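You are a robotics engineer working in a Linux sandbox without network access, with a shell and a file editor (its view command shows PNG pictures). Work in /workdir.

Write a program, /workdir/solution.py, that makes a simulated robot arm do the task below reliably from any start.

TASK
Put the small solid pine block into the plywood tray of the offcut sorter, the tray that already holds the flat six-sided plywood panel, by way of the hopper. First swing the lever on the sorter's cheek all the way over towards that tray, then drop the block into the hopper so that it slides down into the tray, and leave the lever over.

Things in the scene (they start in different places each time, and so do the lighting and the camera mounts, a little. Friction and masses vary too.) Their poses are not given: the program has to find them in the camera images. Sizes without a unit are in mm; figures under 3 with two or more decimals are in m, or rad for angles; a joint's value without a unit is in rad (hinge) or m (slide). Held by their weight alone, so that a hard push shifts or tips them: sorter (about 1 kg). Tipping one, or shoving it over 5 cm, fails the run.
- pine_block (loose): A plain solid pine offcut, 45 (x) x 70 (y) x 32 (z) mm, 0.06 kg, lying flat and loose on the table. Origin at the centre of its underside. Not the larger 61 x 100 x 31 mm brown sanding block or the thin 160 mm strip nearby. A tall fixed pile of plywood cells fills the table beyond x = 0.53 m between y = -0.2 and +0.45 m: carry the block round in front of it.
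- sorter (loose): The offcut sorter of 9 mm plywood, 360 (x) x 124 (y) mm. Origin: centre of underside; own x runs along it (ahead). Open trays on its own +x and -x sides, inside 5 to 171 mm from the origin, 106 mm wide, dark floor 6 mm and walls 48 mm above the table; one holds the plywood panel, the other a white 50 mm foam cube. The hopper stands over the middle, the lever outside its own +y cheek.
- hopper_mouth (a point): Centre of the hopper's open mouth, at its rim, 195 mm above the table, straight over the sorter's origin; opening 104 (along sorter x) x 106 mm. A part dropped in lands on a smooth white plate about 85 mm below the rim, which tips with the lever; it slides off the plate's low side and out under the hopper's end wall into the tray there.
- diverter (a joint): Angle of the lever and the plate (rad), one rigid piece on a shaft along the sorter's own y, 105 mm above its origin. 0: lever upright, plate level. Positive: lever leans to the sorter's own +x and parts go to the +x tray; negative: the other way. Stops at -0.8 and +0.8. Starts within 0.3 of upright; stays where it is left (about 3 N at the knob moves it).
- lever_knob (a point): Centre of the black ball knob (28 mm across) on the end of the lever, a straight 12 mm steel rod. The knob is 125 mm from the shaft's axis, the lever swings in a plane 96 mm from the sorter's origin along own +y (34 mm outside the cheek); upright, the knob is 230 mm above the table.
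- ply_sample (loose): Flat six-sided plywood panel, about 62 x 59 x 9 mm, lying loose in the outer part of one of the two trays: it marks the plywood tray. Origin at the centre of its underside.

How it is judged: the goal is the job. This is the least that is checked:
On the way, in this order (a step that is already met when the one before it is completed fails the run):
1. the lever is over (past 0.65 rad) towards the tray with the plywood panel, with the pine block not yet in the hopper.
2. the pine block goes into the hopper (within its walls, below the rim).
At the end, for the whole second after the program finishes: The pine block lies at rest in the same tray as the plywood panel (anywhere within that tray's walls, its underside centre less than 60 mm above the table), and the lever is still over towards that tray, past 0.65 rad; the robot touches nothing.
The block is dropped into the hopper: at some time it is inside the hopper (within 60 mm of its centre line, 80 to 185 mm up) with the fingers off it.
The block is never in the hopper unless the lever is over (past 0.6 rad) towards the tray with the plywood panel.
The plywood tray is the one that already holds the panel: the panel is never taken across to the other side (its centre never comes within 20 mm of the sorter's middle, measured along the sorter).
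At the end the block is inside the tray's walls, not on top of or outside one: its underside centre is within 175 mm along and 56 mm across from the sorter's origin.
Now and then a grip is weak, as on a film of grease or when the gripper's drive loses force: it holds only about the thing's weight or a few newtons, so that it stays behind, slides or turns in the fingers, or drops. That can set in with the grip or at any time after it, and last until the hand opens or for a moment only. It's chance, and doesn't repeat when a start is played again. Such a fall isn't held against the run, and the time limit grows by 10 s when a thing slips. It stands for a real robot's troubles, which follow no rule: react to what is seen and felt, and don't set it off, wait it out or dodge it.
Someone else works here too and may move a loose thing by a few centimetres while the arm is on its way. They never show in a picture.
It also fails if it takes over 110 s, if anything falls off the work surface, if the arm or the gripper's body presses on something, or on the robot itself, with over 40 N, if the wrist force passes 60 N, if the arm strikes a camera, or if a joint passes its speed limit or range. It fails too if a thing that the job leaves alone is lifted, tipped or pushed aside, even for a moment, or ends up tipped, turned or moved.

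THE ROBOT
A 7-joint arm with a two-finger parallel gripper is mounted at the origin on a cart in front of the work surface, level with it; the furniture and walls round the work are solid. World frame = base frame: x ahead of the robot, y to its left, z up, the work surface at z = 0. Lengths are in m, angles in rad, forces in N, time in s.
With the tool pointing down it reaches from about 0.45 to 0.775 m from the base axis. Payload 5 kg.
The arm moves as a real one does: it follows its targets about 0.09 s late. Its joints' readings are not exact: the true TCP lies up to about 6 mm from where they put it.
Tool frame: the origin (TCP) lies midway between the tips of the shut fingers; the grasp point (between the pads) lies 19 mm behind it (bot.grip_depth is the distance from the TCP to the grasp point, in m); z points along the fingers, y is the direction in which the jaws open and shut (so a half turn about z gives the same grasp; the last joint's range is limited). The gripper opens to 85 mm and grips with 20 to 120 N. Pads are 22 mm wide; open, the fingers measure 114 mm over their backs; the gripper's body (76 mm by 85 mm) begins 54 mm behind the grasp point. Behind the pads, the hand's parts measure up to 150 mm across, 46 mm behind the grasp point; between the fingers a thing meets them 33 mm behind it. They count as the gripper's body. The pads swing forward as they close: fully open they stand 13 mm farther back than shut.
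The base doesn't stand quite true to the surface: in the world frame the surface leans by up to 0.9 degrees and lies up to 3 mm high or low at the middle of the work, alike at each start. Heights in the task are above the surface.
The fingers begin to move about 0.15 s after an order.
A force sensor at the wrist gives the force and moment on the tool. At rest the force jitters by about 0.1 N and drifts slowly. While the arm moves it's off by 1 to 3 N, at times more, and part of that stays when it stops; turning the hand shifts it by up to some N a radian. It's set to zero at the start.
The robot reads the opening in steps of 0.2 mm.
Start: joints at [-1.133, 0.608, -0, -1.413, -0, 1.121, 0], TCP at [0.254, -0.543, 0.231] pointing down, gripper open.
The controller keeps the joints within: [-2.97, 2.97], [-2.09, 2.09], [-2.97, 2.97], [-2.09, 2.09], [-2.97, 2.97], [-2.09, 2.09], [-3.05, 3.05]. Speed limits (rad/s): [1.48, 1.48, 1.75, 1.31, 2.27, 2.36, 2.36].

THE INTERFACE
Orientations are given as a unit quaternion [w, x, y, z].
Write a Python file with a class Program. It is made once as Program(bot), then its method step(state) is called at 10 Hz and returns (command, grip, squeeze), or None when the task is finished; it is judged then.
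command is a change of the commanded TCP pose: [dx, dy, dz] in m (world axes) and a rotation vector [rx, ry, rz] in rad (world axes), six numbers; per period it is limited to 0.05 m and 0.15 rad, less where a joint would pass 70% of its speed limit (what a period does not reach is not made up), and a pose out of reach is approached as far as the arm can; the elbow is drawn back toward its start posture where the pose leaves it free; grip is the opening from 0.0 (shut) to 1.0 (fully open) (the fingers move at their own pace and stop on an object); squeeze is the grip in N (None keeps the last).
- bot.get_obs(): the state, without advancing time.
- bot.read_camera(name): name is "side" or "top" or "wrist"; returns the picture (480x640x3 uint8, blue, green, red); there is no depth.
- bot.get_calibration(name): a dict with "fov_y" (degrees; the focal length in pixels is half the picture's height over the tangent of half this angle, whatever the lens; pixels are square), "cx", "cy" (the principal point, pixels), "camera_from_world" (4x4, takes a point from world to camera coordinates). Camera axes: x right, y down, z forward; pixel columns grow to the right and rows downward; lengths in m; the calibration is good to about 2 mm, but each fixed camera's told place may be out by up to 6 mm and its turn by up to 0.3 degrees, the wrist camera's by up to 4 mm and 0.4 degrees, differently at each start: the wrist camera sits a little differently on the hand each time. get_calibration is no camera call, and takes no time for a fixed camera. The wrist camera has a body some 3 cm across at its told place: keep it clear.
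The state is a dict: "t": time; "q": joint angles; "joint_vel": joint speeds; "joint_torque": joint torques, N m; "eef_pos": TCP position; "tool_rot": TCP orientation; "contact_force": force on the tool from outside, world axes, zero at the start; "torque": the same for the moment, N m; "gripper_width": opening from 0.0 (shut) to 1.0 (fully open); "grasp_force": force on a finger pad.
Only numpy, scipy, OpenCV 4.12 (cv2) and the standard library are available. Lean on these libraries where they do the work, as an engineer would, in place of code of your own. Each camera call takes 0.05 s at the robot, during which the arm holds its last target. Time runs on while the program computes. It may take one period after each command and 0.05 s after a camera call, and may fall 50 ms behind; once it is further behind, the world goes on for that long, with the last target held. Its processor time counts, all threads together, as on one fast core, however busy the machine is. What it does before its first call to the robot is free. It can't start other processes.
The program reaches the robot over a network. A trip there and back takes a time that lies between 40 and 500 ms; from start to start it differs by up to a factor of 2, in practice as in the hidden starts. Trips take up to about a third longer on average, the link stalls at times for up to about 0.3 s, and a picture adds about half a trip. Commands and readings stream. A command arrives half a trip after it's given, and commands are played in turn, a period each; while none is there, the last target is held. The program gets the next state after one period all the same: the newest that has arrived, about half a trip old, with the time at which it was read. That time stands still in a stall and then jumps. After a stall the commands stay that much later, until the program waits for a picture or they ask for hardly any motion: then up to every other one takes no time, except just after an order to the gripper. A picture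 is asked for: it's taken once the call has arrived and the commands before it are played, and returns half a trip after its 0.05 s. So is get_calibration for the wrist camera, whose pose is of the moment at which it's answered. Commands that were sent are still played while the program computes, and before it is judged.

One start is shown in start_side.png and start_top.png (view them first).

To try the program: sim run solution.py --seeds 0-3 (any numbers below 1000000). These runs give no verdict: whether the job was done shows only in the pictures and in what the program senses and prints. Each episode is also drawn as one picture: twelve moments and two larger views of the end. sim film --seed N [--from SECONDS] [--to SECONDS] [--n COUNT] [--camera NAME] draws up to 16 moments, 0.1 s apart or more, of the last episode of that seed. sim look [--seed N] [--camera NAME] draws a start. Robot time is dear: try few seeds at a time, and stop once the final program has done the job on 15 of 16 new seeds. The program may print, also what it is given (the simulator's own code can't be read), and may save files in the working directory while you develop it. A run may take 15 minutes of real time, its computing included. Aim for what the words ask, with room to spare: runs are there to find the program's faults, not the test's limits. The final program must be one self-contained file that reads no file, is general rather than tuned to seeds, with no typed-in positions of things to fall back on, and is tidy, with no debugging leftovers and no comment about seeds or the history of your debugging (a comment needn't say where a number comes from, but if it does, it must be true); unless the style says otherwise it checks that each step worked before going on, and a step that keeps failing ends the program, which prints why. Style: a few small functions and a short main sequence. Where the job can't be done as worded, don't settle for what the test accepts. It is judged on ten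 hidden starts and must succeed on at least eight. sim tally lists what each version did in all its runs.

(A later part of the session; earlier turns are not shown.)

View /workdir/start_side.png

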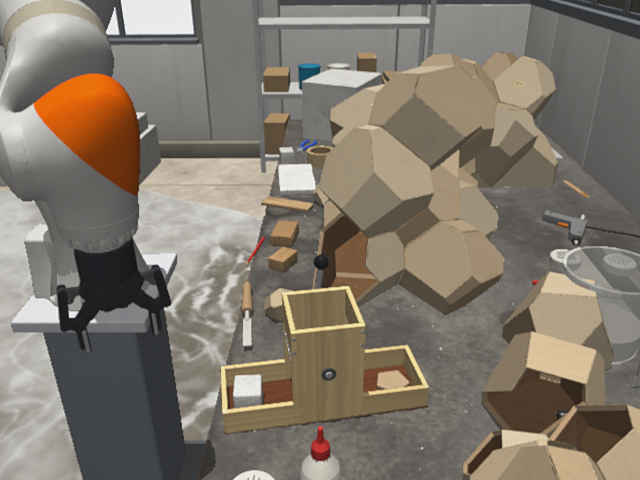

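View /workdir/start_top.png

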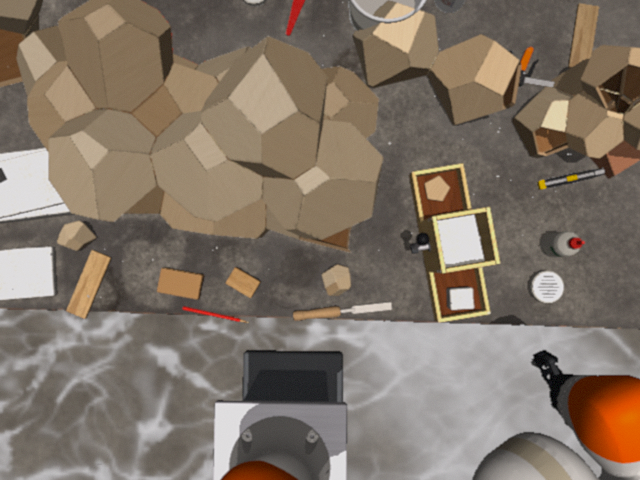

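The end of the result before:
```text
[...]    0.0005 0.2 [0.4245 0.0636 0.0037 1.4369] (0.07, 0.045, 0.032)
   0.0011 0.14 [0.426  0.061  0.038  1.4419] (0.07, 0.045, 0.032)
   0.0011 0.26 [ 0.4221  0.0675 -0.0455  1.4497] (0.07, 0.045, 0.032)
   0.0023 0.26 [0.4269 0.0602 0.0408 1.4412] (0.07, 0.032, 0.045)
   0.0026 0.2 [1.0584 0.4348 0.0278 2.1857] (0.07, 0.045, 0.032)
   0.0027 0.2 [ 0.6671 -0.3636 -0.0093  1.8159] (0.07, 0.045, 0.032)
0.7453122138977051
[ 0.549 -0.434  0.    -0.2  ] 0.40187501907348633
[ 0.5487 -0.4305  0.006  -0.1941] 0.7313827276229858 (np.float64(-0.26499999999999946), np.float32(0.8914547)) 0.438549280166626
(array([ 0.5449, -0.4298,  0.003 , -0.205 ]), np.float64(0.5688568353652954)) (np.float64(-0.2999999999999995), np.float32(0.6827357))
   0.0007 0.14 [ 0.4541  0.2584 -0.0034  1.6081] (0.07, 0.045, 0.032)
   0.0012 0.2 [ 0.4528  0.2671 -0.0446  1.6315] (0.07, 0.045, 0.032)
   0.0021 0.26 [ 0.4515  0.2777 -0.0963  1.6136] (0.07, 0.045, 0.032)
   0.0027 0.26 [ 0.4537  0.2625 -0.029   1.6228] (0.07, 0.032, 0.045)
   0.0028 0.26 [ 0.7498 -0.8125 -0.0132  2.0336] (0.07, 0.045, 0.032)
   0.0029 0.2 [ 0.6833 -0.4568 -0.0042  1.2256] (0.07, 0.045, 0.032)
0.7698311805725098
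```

```bash
cd /workdir; cat > prog1.py <<'E'

import pickle,time
np.set_printoptions(precision=4,suppress=True)
class Program:
    def __init__(self, bot):
        self.bot=bot; self.plan=None; self.grip=1.0; self.tag=f'{time.time():.0f}'; self.n=0; self.log=False
    def step(self, state):
        self.state=state
        if self.plan is None:
            self.pos=np.array(state['eef_pos']); self.rot=Rotation.from_quat(state['tool_rot'],scalar_first=True); self.plan=self.main()
        if self.log: print('%.2f'%state['t'],state['eef_pos'],self.pos,state['contact_force'].round(1),'%.3f %.1f'%(state['gripper_width'],state['grasp_force']))
        c=next(self.plan,None)
        return None if c is None else (c,self.grip,40)
    def look(self,name='wrist'):
        im,cal=self.bot.read_camera(name),self.bot.get_calibration(name)
        pickle.dump((im,cal,self.state),open(f'/workdir/data/v{self.tag}_{self.n:02d}_{name}.pkl','wb'));self.n+=1
        return View(im,cal)
    def cmd(self,pos,rot):
        c=np.r_[pos-self.pos,(rot*self.rot.inv()).as_rotvec()];self.pos,self.rot=pos,rot;return c
    def wait(self,s):
        for _ in range(round(s*10)): yield np.zeros(6)
    def move(self,pos,yaw,speed=0.2):
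        p0,r0=self.pos,self.rot; turn=(pointing_down(yaw)*r0.inv()).as_rotvec()
        n=int(max(np.linalg.norm(pos-p0)/speed,np.linalg.norm(turn)/0.7)*10)+3
        for u in (1-np.cos(np.linspace(0,np.pi,n+1)[1:]))/2:
            yield self.cmd(p0+u*(pos-p0),Rotation.from_rotvec(u*turn)*r0)
    def settle(self):
        for i in range(25):
            yield np.zeros(6)
            if np.linalg.norm(self.state['eef_pos']-self.pos)<0.001 and np.abs(self.state['joint_vel']).max()<0.02: break
        print('settle',i,'%.1f'%self.state['t'],self.state['eef_pos']-self.pos,self.state['q'].round(2))
    def survey(self,s):
        yield from self.move(to_world(s,(0,0.053,0.38)),s[3]-np.pi/2); yield from self.settle()
        v=self.look(); s,q=refine_sorter(v,search_sorter(v,s[:2]-.06,s[:2]+.06,s[3]+np.arange(-.3,.3,.04)))
        a=lever_angle(v,s);print('sorter',s,q,a)
        return s,a[0],v
    def main(self):
        v=self.look('top'); s,q=refine_sorter(v,search_sorter(v,(.3,-.8),(.8,.8),np.arange(-1.5,1.5,.05)));print(s,q,lever_angle(v,s))
        b=find_block(v,True)
        g=np.stack(np.meshgrid(np.linspace(.08,.165,20),np.linspace(-.045,.045,20),[.03]),-1)[:,:,0]
        w=[v.sample(v.image[...,0].copy(),to_world(s,g*[k,1,1])).mean() for k in(1,-1)];side=1 if w[0]<w[1] else -1;print(w,side)
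        yield from self.move(self.pos+[0.05,0,.12],s[3]-np.pi/2)
        s,a,v=yield from self.survey(s)
        self.grip=60/85;yaw=s[3]-np.pi/2
        yield from self.move(to_world(s,knob_at(a)+[0,0,.04]),yaw); yield from self.settle()
        v=self.look();print(refine_sorter(v,s),lever_angle(v,s))
        yield from self.move(to_world(s,knob_at(a)+[0,0,-.013]),yaw,.06); yield from self.settle()
        self.look()
        self.log=True
        tcp=lambda t:to_world(s,knob_at(side*t)+[side*.016,0,-.013])
        yield from self.move(tcp(side*a),yaw,.04)
        for t in np.r_[np.arange(side*a,.68,.04),np.arange(.68,.83,.005)]: yield self.cmd(tcp(t),self.rot)
        yield from self.settle()
        self.look()
        yield from self.move(self.pos+[-side*.01,0,0.005],yaw,.04)
        self.log=False
        yield from self.move(self.pos+[0,0,.08],yaw);self.grip=1
        s,a,v=yield from self.survey(s)
        yield from self.move(np.array([.43,-.22,.3]),yaw)
        b[2]=0
        for h in(.14,.07):
            yaw=b[3]%np.pi-np.pi
            yield from self.move(b[:3]+[0,0,h],yaw); yield from self.settle()
            b=find_block(self.look(),True)
        yaw=b[3]%np.pi-np.pi
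        yield from self.move(np.r_[b[:2],0.008],yaw,.06); yield from self.settle();self.look()
        self.log=True;self.grip=0;yield from self.wait(1.8)
        yield from self.move(self.pos+[0,0,.1],yaw); yield from self.settle();self.log=False;self.look()
        yield from self.move(np.array([.43,-.18,.13]),s[3]-np.pi/2)
        yield from self.move(np.array([.43,-.2,.3]),s[3]-np.pi/2)
        s,a,v=yield from self.survey(s)
        yaw=s[3]-np.pi/2
        yield from self.move(to_world(s,(0,0,.25)),yaw); yield from self.settle()
        print(refine_sorter(self.look(),s))
        yield from self.move(to_world(s,(0,0,.19)),yaw,.06); yield from self.settle();self.look()
        self.grip=60/85;self.log=True;yield from self.wait(1.2);self.log=False
        yield from self.move(to_world(s,(0,0,.28)),yaw);self.grip=1
        s,a,v=yield from self.survey(s)
        self.look('top');self.look('side')
E
cat base.py prog1.py > dev.py; sim run dev.py --seeds 0
```

```text
seed 0: ran (70.93 s, 0.96 s of it while the program computed)
  peaks (forces smoothed over 0.04 s; joint_speed as a share of its limit): {'wrist_N': 13.17, 'joint_speed': 0.7}
  printed:
    [ 0.5487 -0.4305  0.006  -0.1941] 0.7313827276229858 (np.float64(-0.26499999999999946), np.float32(0.8914547))
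       0.0007 0.14 [ 0.4541  0.2584 -0.0034  1.6081] (0.07, 0.045, 0.032)
       0.0012 0.2 [ 0.4528  0.2671 -0.0446  1.6315] (0.07, 0.045, 0.032)
       0.0021 0.26 [ 0.4515  0.2777 -0.0963  1.6136] (0.07, 0.045, 0.032)
       0.0027 0.26 [ 0.4537  0.2625 -0.029   1.6228] (0.07, 0.032, 0.045)
       0.0028 0.26 [ 0.7498 -0.8125 -0.0132  2.0336] (0.07, 0.045, 0.032)
       0.0029 0.2 [ 0.6833 -0.4568 -0.0042  1.2256] (0.07, 0.045, 0.032)
    [np.float32(105.32994), np.float32(59.11871)] -1
    settle 3 4.4 [-0.0001 -0.0001 -0.0001] [-0.59  0.71 -0.01 -0.84  0.    1.59  1.17]
    sorter [ 0.5444 -0.4277  0.0099 -0.2014] 0.6754828691482544 (np.float64(-0.27999999999999947), np.float32(1.1651704))
    settle 4 6.6 [-0. -0.  0.] [-0.55  0.62 -0.   -1.28  0.    1.25  1.22]
    (array([ 0.5438, -0.4282,  0.009 , -0.1993]), np.float64(0.3904041647911072)) (np.float64(-0.2849999999999995), np.float32(1.3721056))
    settle 3 8.9 [-0.      0.      0.0001] [-0.55  0.67 -0.   -1.34  0.    1.14  1.22]
    9.82 [ 0.5297 -0.3268  0.222 ] [ 0.5287 -0.3265  0.222 ] [ 0.3 -0.2 -0.1] 0.706 0.0
    9.92 [ 0.5297 -0.3268  0.222 ] [ 0.5258 -0.326   0.222 ] [ 0.2 -0.2  0.1] 0.706 0.0
    10.02 [ 0.5297 -0.3268  0.222 ] [ 0.5219 -0.3252  0.222 ] [-0.  -0.3  0.3] 0.706 0.0
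    10.11 [ 0.5293 -0.3267  0.222 ] [ 0.518  -0.3244  0.222 ] [ 0.2 -0.   0.3] 0.706 0.0
    10.22 [ 0.5274 -0.3263  0.222 ] [ 0.5151 -0.3238  0.222 ] [ 0.3 -0.4 -0.2] 0.706 0.0
    10.31 [ 0.5245 -0.3257  0.222 ] [ 0.514  -0.3236  0.222 ] [ 0.6 -0.7 -0.1] 0.706 0.0
    10.43 [ 0.52   -0.3248  0.222 ] [ 0.514  -0.3236  0.222 ] [ 0.3  0.1 -0. ] 0.706 0.0
    10.53 [ 0.5168 -0.3241  0.222 ] [ 0.5094 -0.3226  0.2205] [ 0.2 -0.3 -0. ] 0.706 0.0
    10.62 [ 0.5149 -0.3238  0.2221] [ 0.5048 -0.3217  0.2189] [ 0.8 -0.4  0. ] 0.706 0.5
    10.71 [ 0.5143 -0.3236  0.2221] [ 0.5002 -0.3207  0.217 ] [ 2.2 -0.9 -0.2] 0.706 1.0
    10.82 [ 0.5122 -0.3232  0.2215] [ 0.4957 -0.3198  0.215 ] [ 3.1 -1.3  2.7] 0.706 1.2
    10.92 [ 0.5082 -0.3224  0.2202] [ 0.4913 -0.3189  0.2128] [ 3.2 -0.7  2.1] 0.706 1.2
    11.03 [ 0.5035 -0.3214  0.2184] [ 0.487  -0.318   0.2104] [ 2.8 -0.9  2.5] 0.706 1.1
    11.12 [ 0.4994 -0.3206  0.2167] [ 0.4828 -0.3172  0.2078] [ 1.9 -1.2  1.9] 0.706 1.1
    11.22 [ 0.495  -0.3197  0.2146] [ 0.4787 -0.3164  0.2051] [ 1.8 -0.2  1.1] 0.706 1.1
    11.32 [ 0.4902 -0.3187  0.2122] [ 0.4748 -0.3155  0.2022] [ 1.8 -0.9  1.8] 0.706 1.0
    11.42 [ 0.4863 -0.3179  0.2099] [ 0.4709 -0.3147  0.1991] [ 2.4 -1.4  1.4] 0.706 1.0
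    11.53 [ 0.4818 -0.317   0.2071] [ 0.4709 -0.3147  0.1991] [ 2.2 -0.7  1.8] 0.706 1.0
    11.62 [ 0.4781 -0.3163  0.2045] [ 0.4704 -0.3146  0.1987] [ 1.9 -0.8  2. ] 0.706 1.0
    11.71 [ 0.4744 -0.3155  0.2018] [ 0.4699 -0.3146  0.1983] [ 2.4 -0.7  2.2] 0.706 1.0
    11.82 [ 0.4713 -0.3149  0.1995] [ 0.4695 -0.3145  0.1979] [ 1.8 -0.6  1.6] 0.706 0.9
    11.93 [ 0.4709 -0.3148  0.1991] [ 0.469  -0.3144  0.1975] [ 2.3 -0.9  2. ] 0.706 0.9
    12.00 [ 0.4706 -0.3147  0.1988] [ 0.4685 -0.3143  0.1971] [ 2.5 -0.8  1.6] 0.706 0.9
    12.12 [ 0.47   -0.3146  0.1983] [ 0.4681 -0.3142  0.1967] [ 2.6 -0.8  1.8] 0.706 0.9
    12.22 [ 0.4696 -0.3145  0.1979] [ 0.4676 -0.3141  0.1963] [ 2.1 -0.3  1.7] 0.706 0.9
    12.31 [ 0.4692 -0.3144  0.1976] [ 0.4671 -0.314   0.1959] [ 1.9 -0.4  1.9] 0.706 0.9
    12.43 [ 0.4686 -0.3143  0.1971] [ 0.4667 -0.3139  0.1955] [ 2.1 -0.2  1.5] 0.706 0.9
    12.50 [ 0.4683 -0.3143  0.1968] [ 0.4662 -0.3138  0.195 ] [ 2.5 -0.4  2. ] 0.706 0.9
    12.62 [ 0.4677 -0.3141  0.1963] [ 0.4658 -0.3137  0.1946] [ 2.4 -0.4  2. ] 0.706 0.9
    12.71 [ 0.4673 -0.3141  0.196 ] [ 0.4653 -0.3136  0.1942] [ 2.3 -0.5  2. ] 0.706 0.9
    12.82 [ 0.4668 -0.314   0.1955] [ 0.4649 -0.3135  0.1938] [ 2.3 -0.4  1.6] 0.706 0.9
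    12.92 [ 0.4664 -0.3139  0.1951] [ 0.4644 -0.3134  0.1934] [ 2.2 -0.7  1.8] 0.706 0.9
    13.02 [ 0.4659 -0.3138  0.1947] [ 0.464  -0.3133  0.1929] [ 2.7 -0.7  1.9] 0.706 0.9
    13.11 [ 0.4655 -0.3137  0.1943] [ 0.4635 -0.3132  0.1925] [ 2.6 -0.4  1.8] 0.706 0.9
    13.22 [ 0.465  -0.3136  0.1938] [ 0.4631 -0.3132  0.1921] [ 2.  -0.9  2. ] 0.706 0.9
    13.31 [ 0.4646 -0.3135  0.1934] [ 0.4626 -0.3131  0.1916] [ 2.1 -0.8  1.8] 0.706 0.9
    13.41 [ 0.4641 -0.3134  0.193 ] [ 0.4622 -0.313   0.1912] [ 1.7 -0.8  1.9] 0.706 0.9
    13.50 [ 0.4637 -0.3133  0.1926] [ 0.4618 -0.3129  0.1908] [ 1.7 -0.5  1.9] 0.706 0.9
    13.61 [ 0.4633 -0.3132  0.1922] [ 0.4613 -0.3128  0.1903] [ 2.  -0.4  2.1] 0.706 0.9
    13.72 [ 0.4628 -0.3131  0.1917] [ 0.4609 -0.3127  0.1899] [ 1.7 -0.6  1.9] 0.706 0.9
    13.82 [ 0.4623 -0.313   0.1912] [ 0.4605 -0.3126  0.1894] [ 1.8 -0.6  2.2] 0.706 1.0
    13.91 [ 0.4619 -0.313   0.1909] [ 0.46   -0.3125  0.189 ] [ 1.6 -0.5  2.7] 0.706 1.0
    14.03 [ 0.4614 -0.3129  0.1903] [ 0.4596 -0.3124  0.1885] [ 1.3 -0.4  2.5] 0.706 1.0
    14.12 [ 0.461  -0.3128  0.1899] [ 0.4592 -0.3124  0.1881] [ 1.6 -0.7  2.8] 0.706 1.1
    14.22 [ 0.4606 -0.3127  0.1895] [ 0.4588 -0.3123  0.1876] [ 1.2 -0.6  2.9] 0.706 1.1
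    14.31 [ 0.4602 -0.3126  0.1891] [ 0.4583 -0.3122  0.1872] [ 1.1 -0.5  3. ] 0.706 1.2
    14.42 [ 0.4598 -0.3125  0.1886] [ 0.4579 -0.3121  0.1867] [ 2.2 -0.5  2.2] 0.706 1.2
    14.52 [ 0.4593 -0.3124  0.1881] [ 0.4579 -0.3121  0.1867] [ 2.3 -0.7  3. ] 0.706 1.8
    14.62 [ 0.4591 -0.3124  0.1878] [ 0.4579 -0.3121  0.1867] [ 3.9 -1.1  6. ] 0.706 3.0
    14.71 [ 0.4589 -0.3124  0.1875] [ 0.4579 -0.3121  0.1867] [ 4.7 -0.9  8.8] 0.706 4.2
    14.80 [ 0.4587 -0.3124  0.1873] [ 0.4579 -0.3121  0.1867] [ 5.3 -0.9 11.2] 0.706 5.2
    14.92 [ 0.4587 -0.3124  0.1873] [ 0.4579 -0.3121  0.1867] [ 5.5 -0.9 11.2] 0.706 5.3
    15.00 [ 0.4587 -0.3124  0.1873] [ 0.4579 -0.3121  0.1867] [ 5.3 -0.8 11.2] 0.706 5.3
    15.12 [ 0.4587 -0.3124  0.1873] [ 0.4579 -0.3121  0.1867] [ 5.4 -0.9 11.2] 0.706 5.3
    15.22 [ 0.4587 -0.3124  0.1873] [ 0.4579 -0.3121  0.1867] [ 5.3 -0.7 11.6] 0.706 5.3
    15.32 [ 0.4587 -0.3124  0.1873] [ 0.4579 -0.3121  0.1867] [ 5.5 -1.  11.4] 0.706 5.3
    15.42 [ 0.4587 -0.3124  0.1873] [ 0.4579 -0.3121  0.1867] [ 4.9 -0.9 11.2] 0.706 5.3
    15.52 [ 0.4587 -0.3124  0.1873] [ 0.4579 -0.3121  0.1867] [ 5.2 -1.1 11.4] 0.706 5.3
    15.62 [ 0.4587 -0.3124  0.1873] [ 0.4579 -0.3121  0.1867] [ 5.4 -1.  11.5] 0.706 5.3
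    15.72 [ 0.4587 -0.3124  0.1873] [ 0.4579 -0.3121  0.1867] [ 5.3 -1.  11.3] 0.706 5.3
    15.82 [ 0.4587 -0.3124  0.1873] [ 0.4579 -0.3121  0.1867] [ 5.3 -0.9 11.1] 0.706 5.3
    15.92 [ 0.4587 -0.3124  0.1873] [ 0.4579 -0.3121  0.1867] [ 5.2 -1.  11.3] 0.706 5.3
    16.00 [ 0.4587 -0.3124  0.1873] [ 0.4579 -0.3121  0.1867] [ 5.6 -0.8 11.4] 0.706 5.3
    16.12 [ 0.4587 -0.3124  0.1873] [ 0.4579 -0.3121  0.1867] [ 5.4 -0.8 11.1] 0.706 5.3
    16.22 [ 0.4587 -0.3124  0.1873] [ 0.4579 -0.3121  0.1867] [ 5.3 -0.8 11.4] 0.706 5.3
    16.32 [ 0.4587 -0.3124  0.1873] [ 0.4579 -0.3121  0.1867] [ 5.2 -0.7 11.2] 0.706 5.3
    16.40 [ 0.4587 -0.3124  0.1873] [ 0.4579 -0.3121  0.1867] [ 5.2 -0.9 11.2] 0.706 5.3
    16.52 [ 0.4587 -0.3124  0.1873] [ 0.4579 -0.3121  0.1867] [ 5.2 -0.7 11.6] 0.706 5.3
    16.60 [ 0.4587 -0.3124  0.1873] [ 0.4579 -0.3121  0.1867] [ 5.4 -0.9 11.5] 0.706 5.3
    16.71 [ 0.4587 -0.3124  0.1873] [ 0.4579 -0.3121  0.1867] [ 5.6 -0.7 11.4] 0.706 5.3
    16.80 [ 0.4587 -0.3124  0.1873] [ 0.4579 -0.3121  0.1867] [ 5.5 -0.8 11.5] 0.706 5.3
    16.93 [ 0.4587 -0.3124  0.1873] [ 0.4579 -0.3121  0.1867] [ 5.4 -0.8 11.4] 0.706 5.3
    settle 24 16.9 [ 0.0008 -0.0003  0.0006] [-0.6   0.57 -0.   -1.61  0.    0.96  1.17]
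    17.81 [ 0.4587 -0.3124  0.1873] [ 0.4589 -0.3121  0.1872] [ 5.3 -0.7 11.1] 0.706 5.3
    17.90 [ 0.4587 -0.3124  0.1873] [ 0.4614 -0.3121  0.1884] [ 5.2 -0.8 11.4] 0.706 5.3
    18.00 [ 0.4587 -0.3124  0.1873] [ 0.4645 -0.3121  0.19  ] [ 5.5 -0.7 11.5] 0.706 5.3
    18.10 [ 0.459  -0.3123  0.1874] [ 0.467  -0.3121  0.1912] [ 2.2 -1.   8.1] 0.706 3.5
    18.19 [ 0.4599 -0.3122  0.1879] [ 0.4679 -0.3121  0.1917] [-0.4 -1.   0.7] 0.706 0.4
    settle 24 22.4 [-0.002   0.0015 -0.0029] [-0.59  0.69 -0.   -0.87  0.    1.58  1.18]
    sorter [ 0.5435 -0.4275  0.0092 -0.193 ] 0.6759241819381714 (np.float64(-0.7999999999999999), np.float32(1.2025673))
    settle 24 29.8 [ 0.0019 -0.0032 -0.0001] [ 0.45  0.58  0.09 -1.74 -0.06  0.82  2.09]
       0.0001 0.14 [0.4478 0.2589 0.     1.6205] (0.07, 0.045, 0.032)
       0.0013 0.14 [0.4545 0.2387 0.0306 1.584 ] (0.045, 0.032, 0.07)
       0.0024 0.14 [0.4496 0.2528 0.0085 1.589 ] (0.07, 0.032, 0.045)
       0.0029 0.2 [0.4504 0.2435 0.0028 1.5485] (0.045, 0.032, 0.07)
       0.0033 0.2 [ 0.445   0.2579 -0.0242  1.5894] (0.07, 0.032, 0.045)
       0.0035 0.2 [ 0.4427  0.2645 -0.0359  1.6577] (0.07, 0.045, 0.032)
    settle 24 34.0 [ 0.0019 -0.0032 -0.0001] [ 0.5   0.69  0.03 -1.78 -0.03  0.67  2.06]
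       0.0016 0.14 [ 0.4487  0.2606 -0.0071  1.5525] (0.07, 0.045, 0.032)
       0.0020 0.14 [0.4535 0.2421 0.0041 1.4894] (0.045, 0.032, 0.07)
       0.0023 0.14 [ 0.45    0.2547 -0.0038  1.5193] (0.07, 0.032, 0.045)
       0.0028 0.2 [ 0.4448  0.2485 -0.0453  1.5372] (0.045, 0.032, 0.07)
       0.0033 0.2 [ 0.4379  0.2695 -0.0731  1.6472] (0.07, 0.045, 0.032)
       0.0044 0.2 [ 0.4395  0.2638 -0.0671  1.5744] (0.07, 0.032, 0.045)
    settle 24 38.5 [ 0.0019 -0.0032 -0.0001] [ 0.52  0.82 -0.   -1.76  0.    0.56  2.11]
    39.47 [0.4506 0.2574 0.0079] [0.4487 0.2606 0.008 ] [ 0.2 -0.1 -0. ] 1.001 0.0
    39.55 [0.4506 0.2574 0.0079] [0.4487 0.2606 0.008 ] [ 0.  -0.1 -0.2] 1.001 0.0
    39.67 [0.4506 0.2574 0.0079] [0.4487 0.2606 0.008 ] [ 0.  -0.2  0. ] 1.001 0.0
    39.76 [0.4506 0.2574 0.0079] [0.4487 0.2606 0.008 ] [-0.1 -0.1  0.2] 1.001 0.0
    39.86 [0.4506 0.2574 0.0079] [0.4487 0.2606 0.008 ] [0.  0.1 0.1] 0.922 0.0
    39.96 [0.4506 0.2574 0.0079] [0.4487 0.2606 0.008 ] [-0.2  0.2 -0.1] 0.761 0.0
    40.05 [0.4506 0.2574 0.0079] [0.4487 0.2606 0.008 ] [-0.2  0.1 -0. ] 0.605 0.0
    40.16 [0.4507 0.2575 0.0081] [0.4487 0.2606 0.008 ] [-1.8 -1.  12. ] 0.526 38.3
    40.27 [0.4507 0.2575 0.0081] [0.4487 0.2606 0.008 ] [-1.9 -1.1 12.3] 0.526 38.3
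    40.37 [0.4507 0.2575 0.0081] [0.4487 0.2606 0.008 ] [-1.5 -1.  12.5] 0.526 38.3
    40.47 [0.4507 0.2575 0.0081] [0.4487 0.2606 0.008 ] [-1.5 -0.8 12.2] 0.526 38.3
    40.56 [0.4507 0.2575 0.0081] [0.4487 0.2606 0.008 ] [-1.5 -1.2 12.3] 0.526 38.3
    40.66 [0.4507 0.2575 0.0081] [0.4487 0.2606 0.008 ] [-1.3 -1.2 12.4] 0.526 38.3
    40.76 [0.4507 0.2575 0.0081] [0.4487 0.2606 0.008 ] [-1.6 -1.1 12.2] 0.526 38.3
    40.84 [0.4507 0.2575 0.0081] [0.4487 0.2606 0.008 ] [-1.9 -0.9 12.3] 0.526 38.3
    40.97 [0.4507 0.2575 0.0081] [0.4487 0.2606 0.008 ] [-1.7 -1.  12.2] 0.526 38.3
    41.07 [0.4507 0.2575 0.0081] [0.4487 0.2606 0.008 ] [-1.5 -1.1 12.3] 0.526 38.3
    41.16 [0.4507 0.2575 0.0081] [0.4487 0.2606 0.008 ] [-1.5 -1.3 12.5] 0.526 38.3
    41.25 [0.4507 0.2575 0.0081] [0.4487 0.2606 0.0118] [-1.8 -0.9 12.1] 0.526 38.3
    41.36 [0.4507 0.2575 0.0081] [0.4487 0.2606 0.0226] [-1.9 -0.9 12.1] 0.526 38.3
    41.46 [0.4507 0.2575 0.0081] [0.4487 0.2606 0.0389] [-1.7 -1.1 12.1] 0.526 38.3
    41.57 [0.4506 0.2574 0.0091] [0.4487 0.2606 0.058 ] [ 0.3 -0.2 -1.1] 0.523 40.1
    41.66 [0.4504 0.2573 0.014 ] [0.4487 0.2606 0.0771] [ 0.1  0.  -2.2] 0.523 40.1
    41.76 [0.4505 0.2573 0.0254] [0.4487 0.2606 0.0934] [ 0.5  0.7 -1.9] 0.523 40.1
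    41.87 [0.4506 0.2574 0.0434] [0.4487 0.2606 0.1042] [-0.2  0.2 -0.4] 0.523 40.1
    41.97 [0.4507 0.2575 0.0623] [0.4487 0.2606 0.108 ] [ 0.3 -0.8 -1.3] 0.523 40.1
    42.06 [0.4507 0.2575 0.0791] [0.4487 0.2606 0.108 ] [ 1.4 -0.  -0.4] 0.523 40.1
    42.16 [0.4508 0.2575 0.0942] [0.4487 0.2606 0.108 ] [ 0.6 -0.4  0.1] 0.523 40.1
    42.25 [0.4508 0.2575 0.1033] [0.4487 0.2606 0.108 ] [ 1.1 -0.3  0.9] 0.523 40.1
    42.35 [0.4507 0.2575 0.1073] [0.4487 0.2606 0.108 ] [ 0.3 -0.3 -0. ] 0.523 40.1
    42.45 [0.4506 0.2574 0.1078] [0.4487 0.2606 0.108 ] [ 0.3 -0.2 -0.8] 0.523 40.1
    42.54 [0.4506 0.2574 0.1078] [0.4487 0.2606 0.108 ] [ 0.3  0.1 -0.8] 0.523 40.1
    42.67 [0.4506 0.2574 0.1078] [0.4487 0.2606 0.108 ] [ 0.3 -0.2 -0.6] 0.523 40.1
    42.76 [0.4506 0.2574 0.1078] [0.4487 0.2606 0.108 ] [ 0.1 -0.1 -0.8] 0.523 40.1
    42.86 [0.4506 0.2574 0.1078] [0.4487 0.2606 0.108 ] [ 0.3  0.3 -0.7] 0.523 40.1
    42.94 [0.4506 0.2574 0.1078] [0.4487 0.2606 0.108 ] [ 0.1  0.1 -0.9] 0.523 40.1
    43.05 [0.4506 0.2574 0.1078] [0.4487 0.2606 0.108 ] [ 0.4 -0.1 -0.9] 0.523 40.1
    43.14 [0.4506 0.2574 0.1078] [0.4487 0.2606 0.108 ] [ 0.3  0.3 -0.6] 0.523 40.1
    43.27 [0.4506 0.2574 0.1078] [0.4487 0.2606 0.108 ] [ 0.1  0.  -0.9] 0.523 40.1
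    43.36 [0.4506 0.2574 0.1078] [0.4487 0.2606 0.108 ] [ 0.4 -0.  -0.7] 0.523 40.1
    43.46 [0.4506 0.2574 0.1078] [0.4487 0.2606 0.108 ] [ 0.2  0.1 -0.6] 0.523 40.1
    43.56 [0.4506 0.2574 0.1078] [0.4487 0.2606 0.108 ] [ 0.4  0.1 -0.5] 0.523 40.1
    43.65 [0.4506 0.2574 0.1078] [0.4487 0.2606 0.108 ] [ 0.1  0.2 -0.8] 0.523 40.1
    43.75 [0.4506 0.2574 0.1078] [0.4487 0.2606 0.108 ] [-0.1 -0.  -0.9] 0.523 40.1
    43.85 [0.4506 0.2574 0.1078] [0.4487 0.2606 0.108 ] [ 0.3  0.  -0.8] 0.523 40.1
    43.88 [0.4506 0.2574 0.1078] [0.4487 0.2606 0.108 ] [ 0.3 -0.2 -0.7] 0.523 40.1
    44.07 [0.4506 0.2574 0.1078] [0.4487 0.2606 0.108 ] [ 0.3  0.  -0.8] 0.523 40.1
    44.14 [0.4506 0.2574 0.1078] [0.4487 0.2606 0.108 ] [ 0.2  0.1 -0.6] 0.523 40.1
    44.27 [0.4506 0.2574 0.1078] [0.4487 0.2606 0.108 ] [ 0.2  0.1 -0.7] 0.523 40.1
    44.36 [0.4506 0.2574 0.1078] [0.4487 0.2606 0.108 ] [ 0.3 -0.3 -0.9] 0.523 40.1
    44.46 [0.4506 0.2574 0.1078] [0.4487 0.2606 0.108 ] [ 0.2 -0.  -0.7] 0.523 40.1
    settle 24 44.5 [ 0.0019 -0.0032 -0.0002] [ 0.52  0.63 -0.   -1.77  0.    0.75  2.11]
    settle 24 52.7 [ 0.0001 -0.0005 -0.0015] [-0.58  0.7  -0.03 -0.86  0.02  1.58  1.16]
    sorter [ 0.5434 -0.4274  0.0098 -0.193 ] 0.6659466624259949 (np.float64(-0.82), np.float32(0.68186426))
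    settle 24 57.0 [ 0.0001 -0.0005 -0.0015] [-0.66  0.81 -0.01 -1.    0.01  1.34  1.09]
    (array([ 0.5431, -0.4289,  0.011 , -0.1907]), np.float64(0.5554385185241699))
    settle 24 61.6 [ 0.0001 -0.0005 -0.0015] [-0.67  0.85 -0.   -1.07  0.    1.22  1.1 ]
    62.52 [ 0.5435 -0.4279  0.1983] [ 0.5434 -0.4274  0.1998] [ 0.7  0.  -0.9] 0.523 40.1
    62.62 [ 0.5435 -0.4279  0.1983] [ 0.5434 -0.4274  0.1998] [ 0.6 -0.  -0.5] 0.523 40.1
    62.73 [ 0.5435 -0.4279  0.1983] [ 0.5434 -0.4274  0.1998] [ 0.5  0.1 -0.7] 0.523 40.1
    62.83 [ 0.5435 -0.4279  0.1983] [ 0.5434 -0.4274  0.1998] [ 0.6  0.1 -0.8] 0.523 40.1
    62.92 [ 0.5435 -0.4279  0.1983] [ 0.5434 -0.4274  0.1998] [0.2 0.1 0.2] 0.593 0.0
    63.02 [ 0.5435 -0.4279  0.1983] [ 0.5434 -0.4274  0.1998] [ 0.5 -0.1 -0. ] 0.706 0.0
    63.12 [ 0.5435 -0.4279  0.1983] [ 0.5434 -0.4274  0.1998] [ 0.5 -0.3 -0. ] 0.706 0.0
    63.22 [ 0.5435 -0.4279  0.1983] [ 0.5434 -0.4274  0.1998] [ 0.7 -0.1 -0.1] 0.706 0.0
    63.33 [ 0.5435 -0.4279  0.1983] [ 0.5434 -0.4274  0.1998] [0.5 0.3 0.1] 0.706 0.0
    63.41 [ 0.5435 -0.4279  0.1983] [ 0.5434 -0.4274  0.1998] [0.7 0.2 0.1] 0.706 0.0
    63.52 [ 0.5435 -0.4279  0.1983] [ 0.5434 -0.4274  0.1998] [ 0.5 -0.1  0.2] 0.706 0.0
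    63.62 [ 0.5435 -0.4279  0.1983] [ 0.5434 -0.4274  0.1998] [ 0.7 -0.   0.1] 0.706 0.0
    settle 24 67.6 [ 0.0001 -0.0005 -0.0015] [-0.6   0.7   0.   -0.86 -0.    1.58  1.17]
    sorter [ 0.5436 -0.4274  0.0093 -0.1934] 0.6820284724235535 (np.float64(-0.7999999999999999), np.float32(1.2013483))
seed 0 drawn, picture: /workdir/pics/film_3_0.png
1 run
```

```bash
cd /workdir; cat > mont.py <<'E'
import sys,glob,pickle,cv2,numpy as np
tags=sorted({f.split('/')[1].split('_')[0] for f in glob.glob('data/v*')})
t=tags[int(sys.argv[1])] if len(sys.argv[1])<4 else sys.argv[1]
ims=[]
for f in sorted(glob.glob(f'data/{t}_*')):
    im=pickle.load(open(f,'rb'))[0].copy();cv2.putText(im,f[5:],(5,20),0,.6,(0,255,0),2);ims.append(im)
while len(ims)%4:ims.append(ims[0]*0)
m=np.vstack([np.hstack(ims[i:i+4]) for i in range(0,len(ims),4)]);cv2.imwrite('m1.png',cv2.resize(m,None,fx=.75,fy=.75,interpolation=cv2.INTER_AREA))
E
python3 mont.py -1
```

View /workdir/m1.png

View /workdir/pics/film_3_0.png

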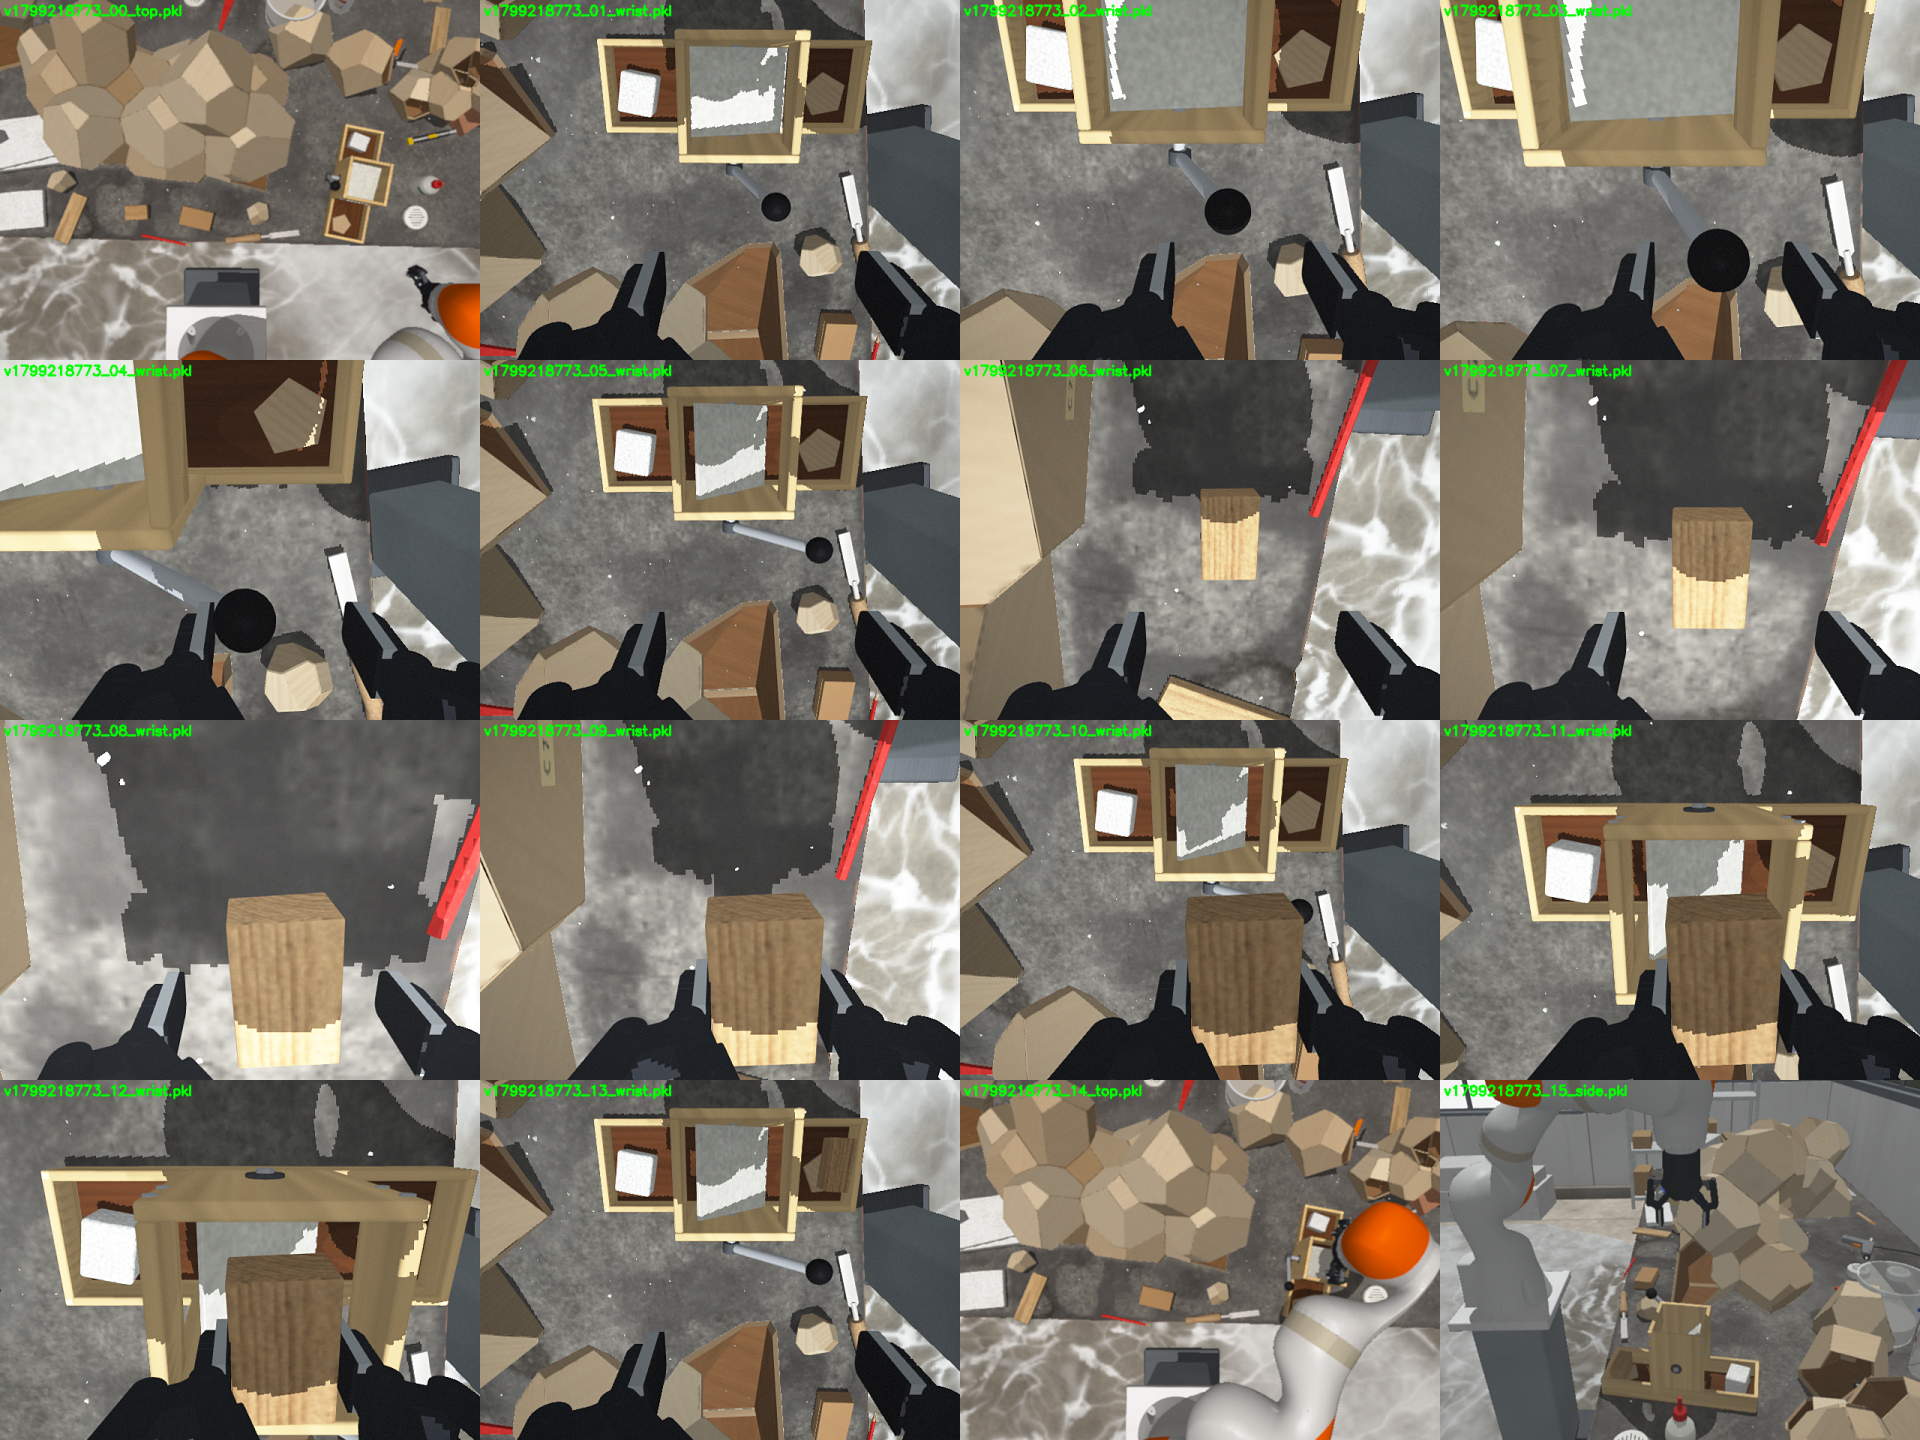

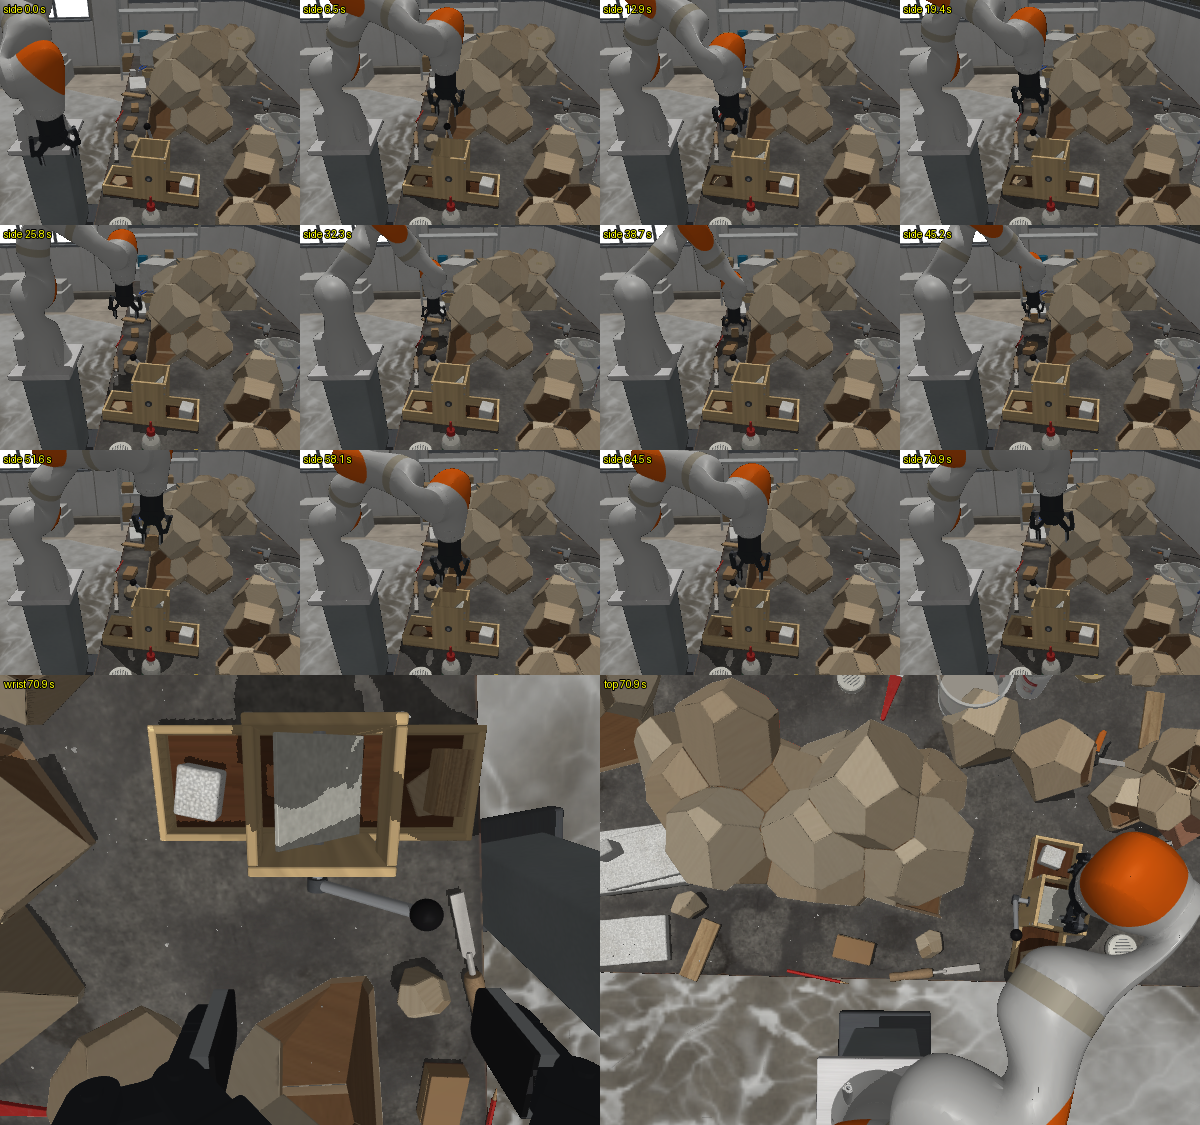

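```bash
cd /workdir; sim film --seed 0 --from 62.8 --to 63.9 --n 12 --camera wrist
```

```text
picture: /workdir/pics/part_0_0.png
```

View /workdir/pics/part_0_0.png

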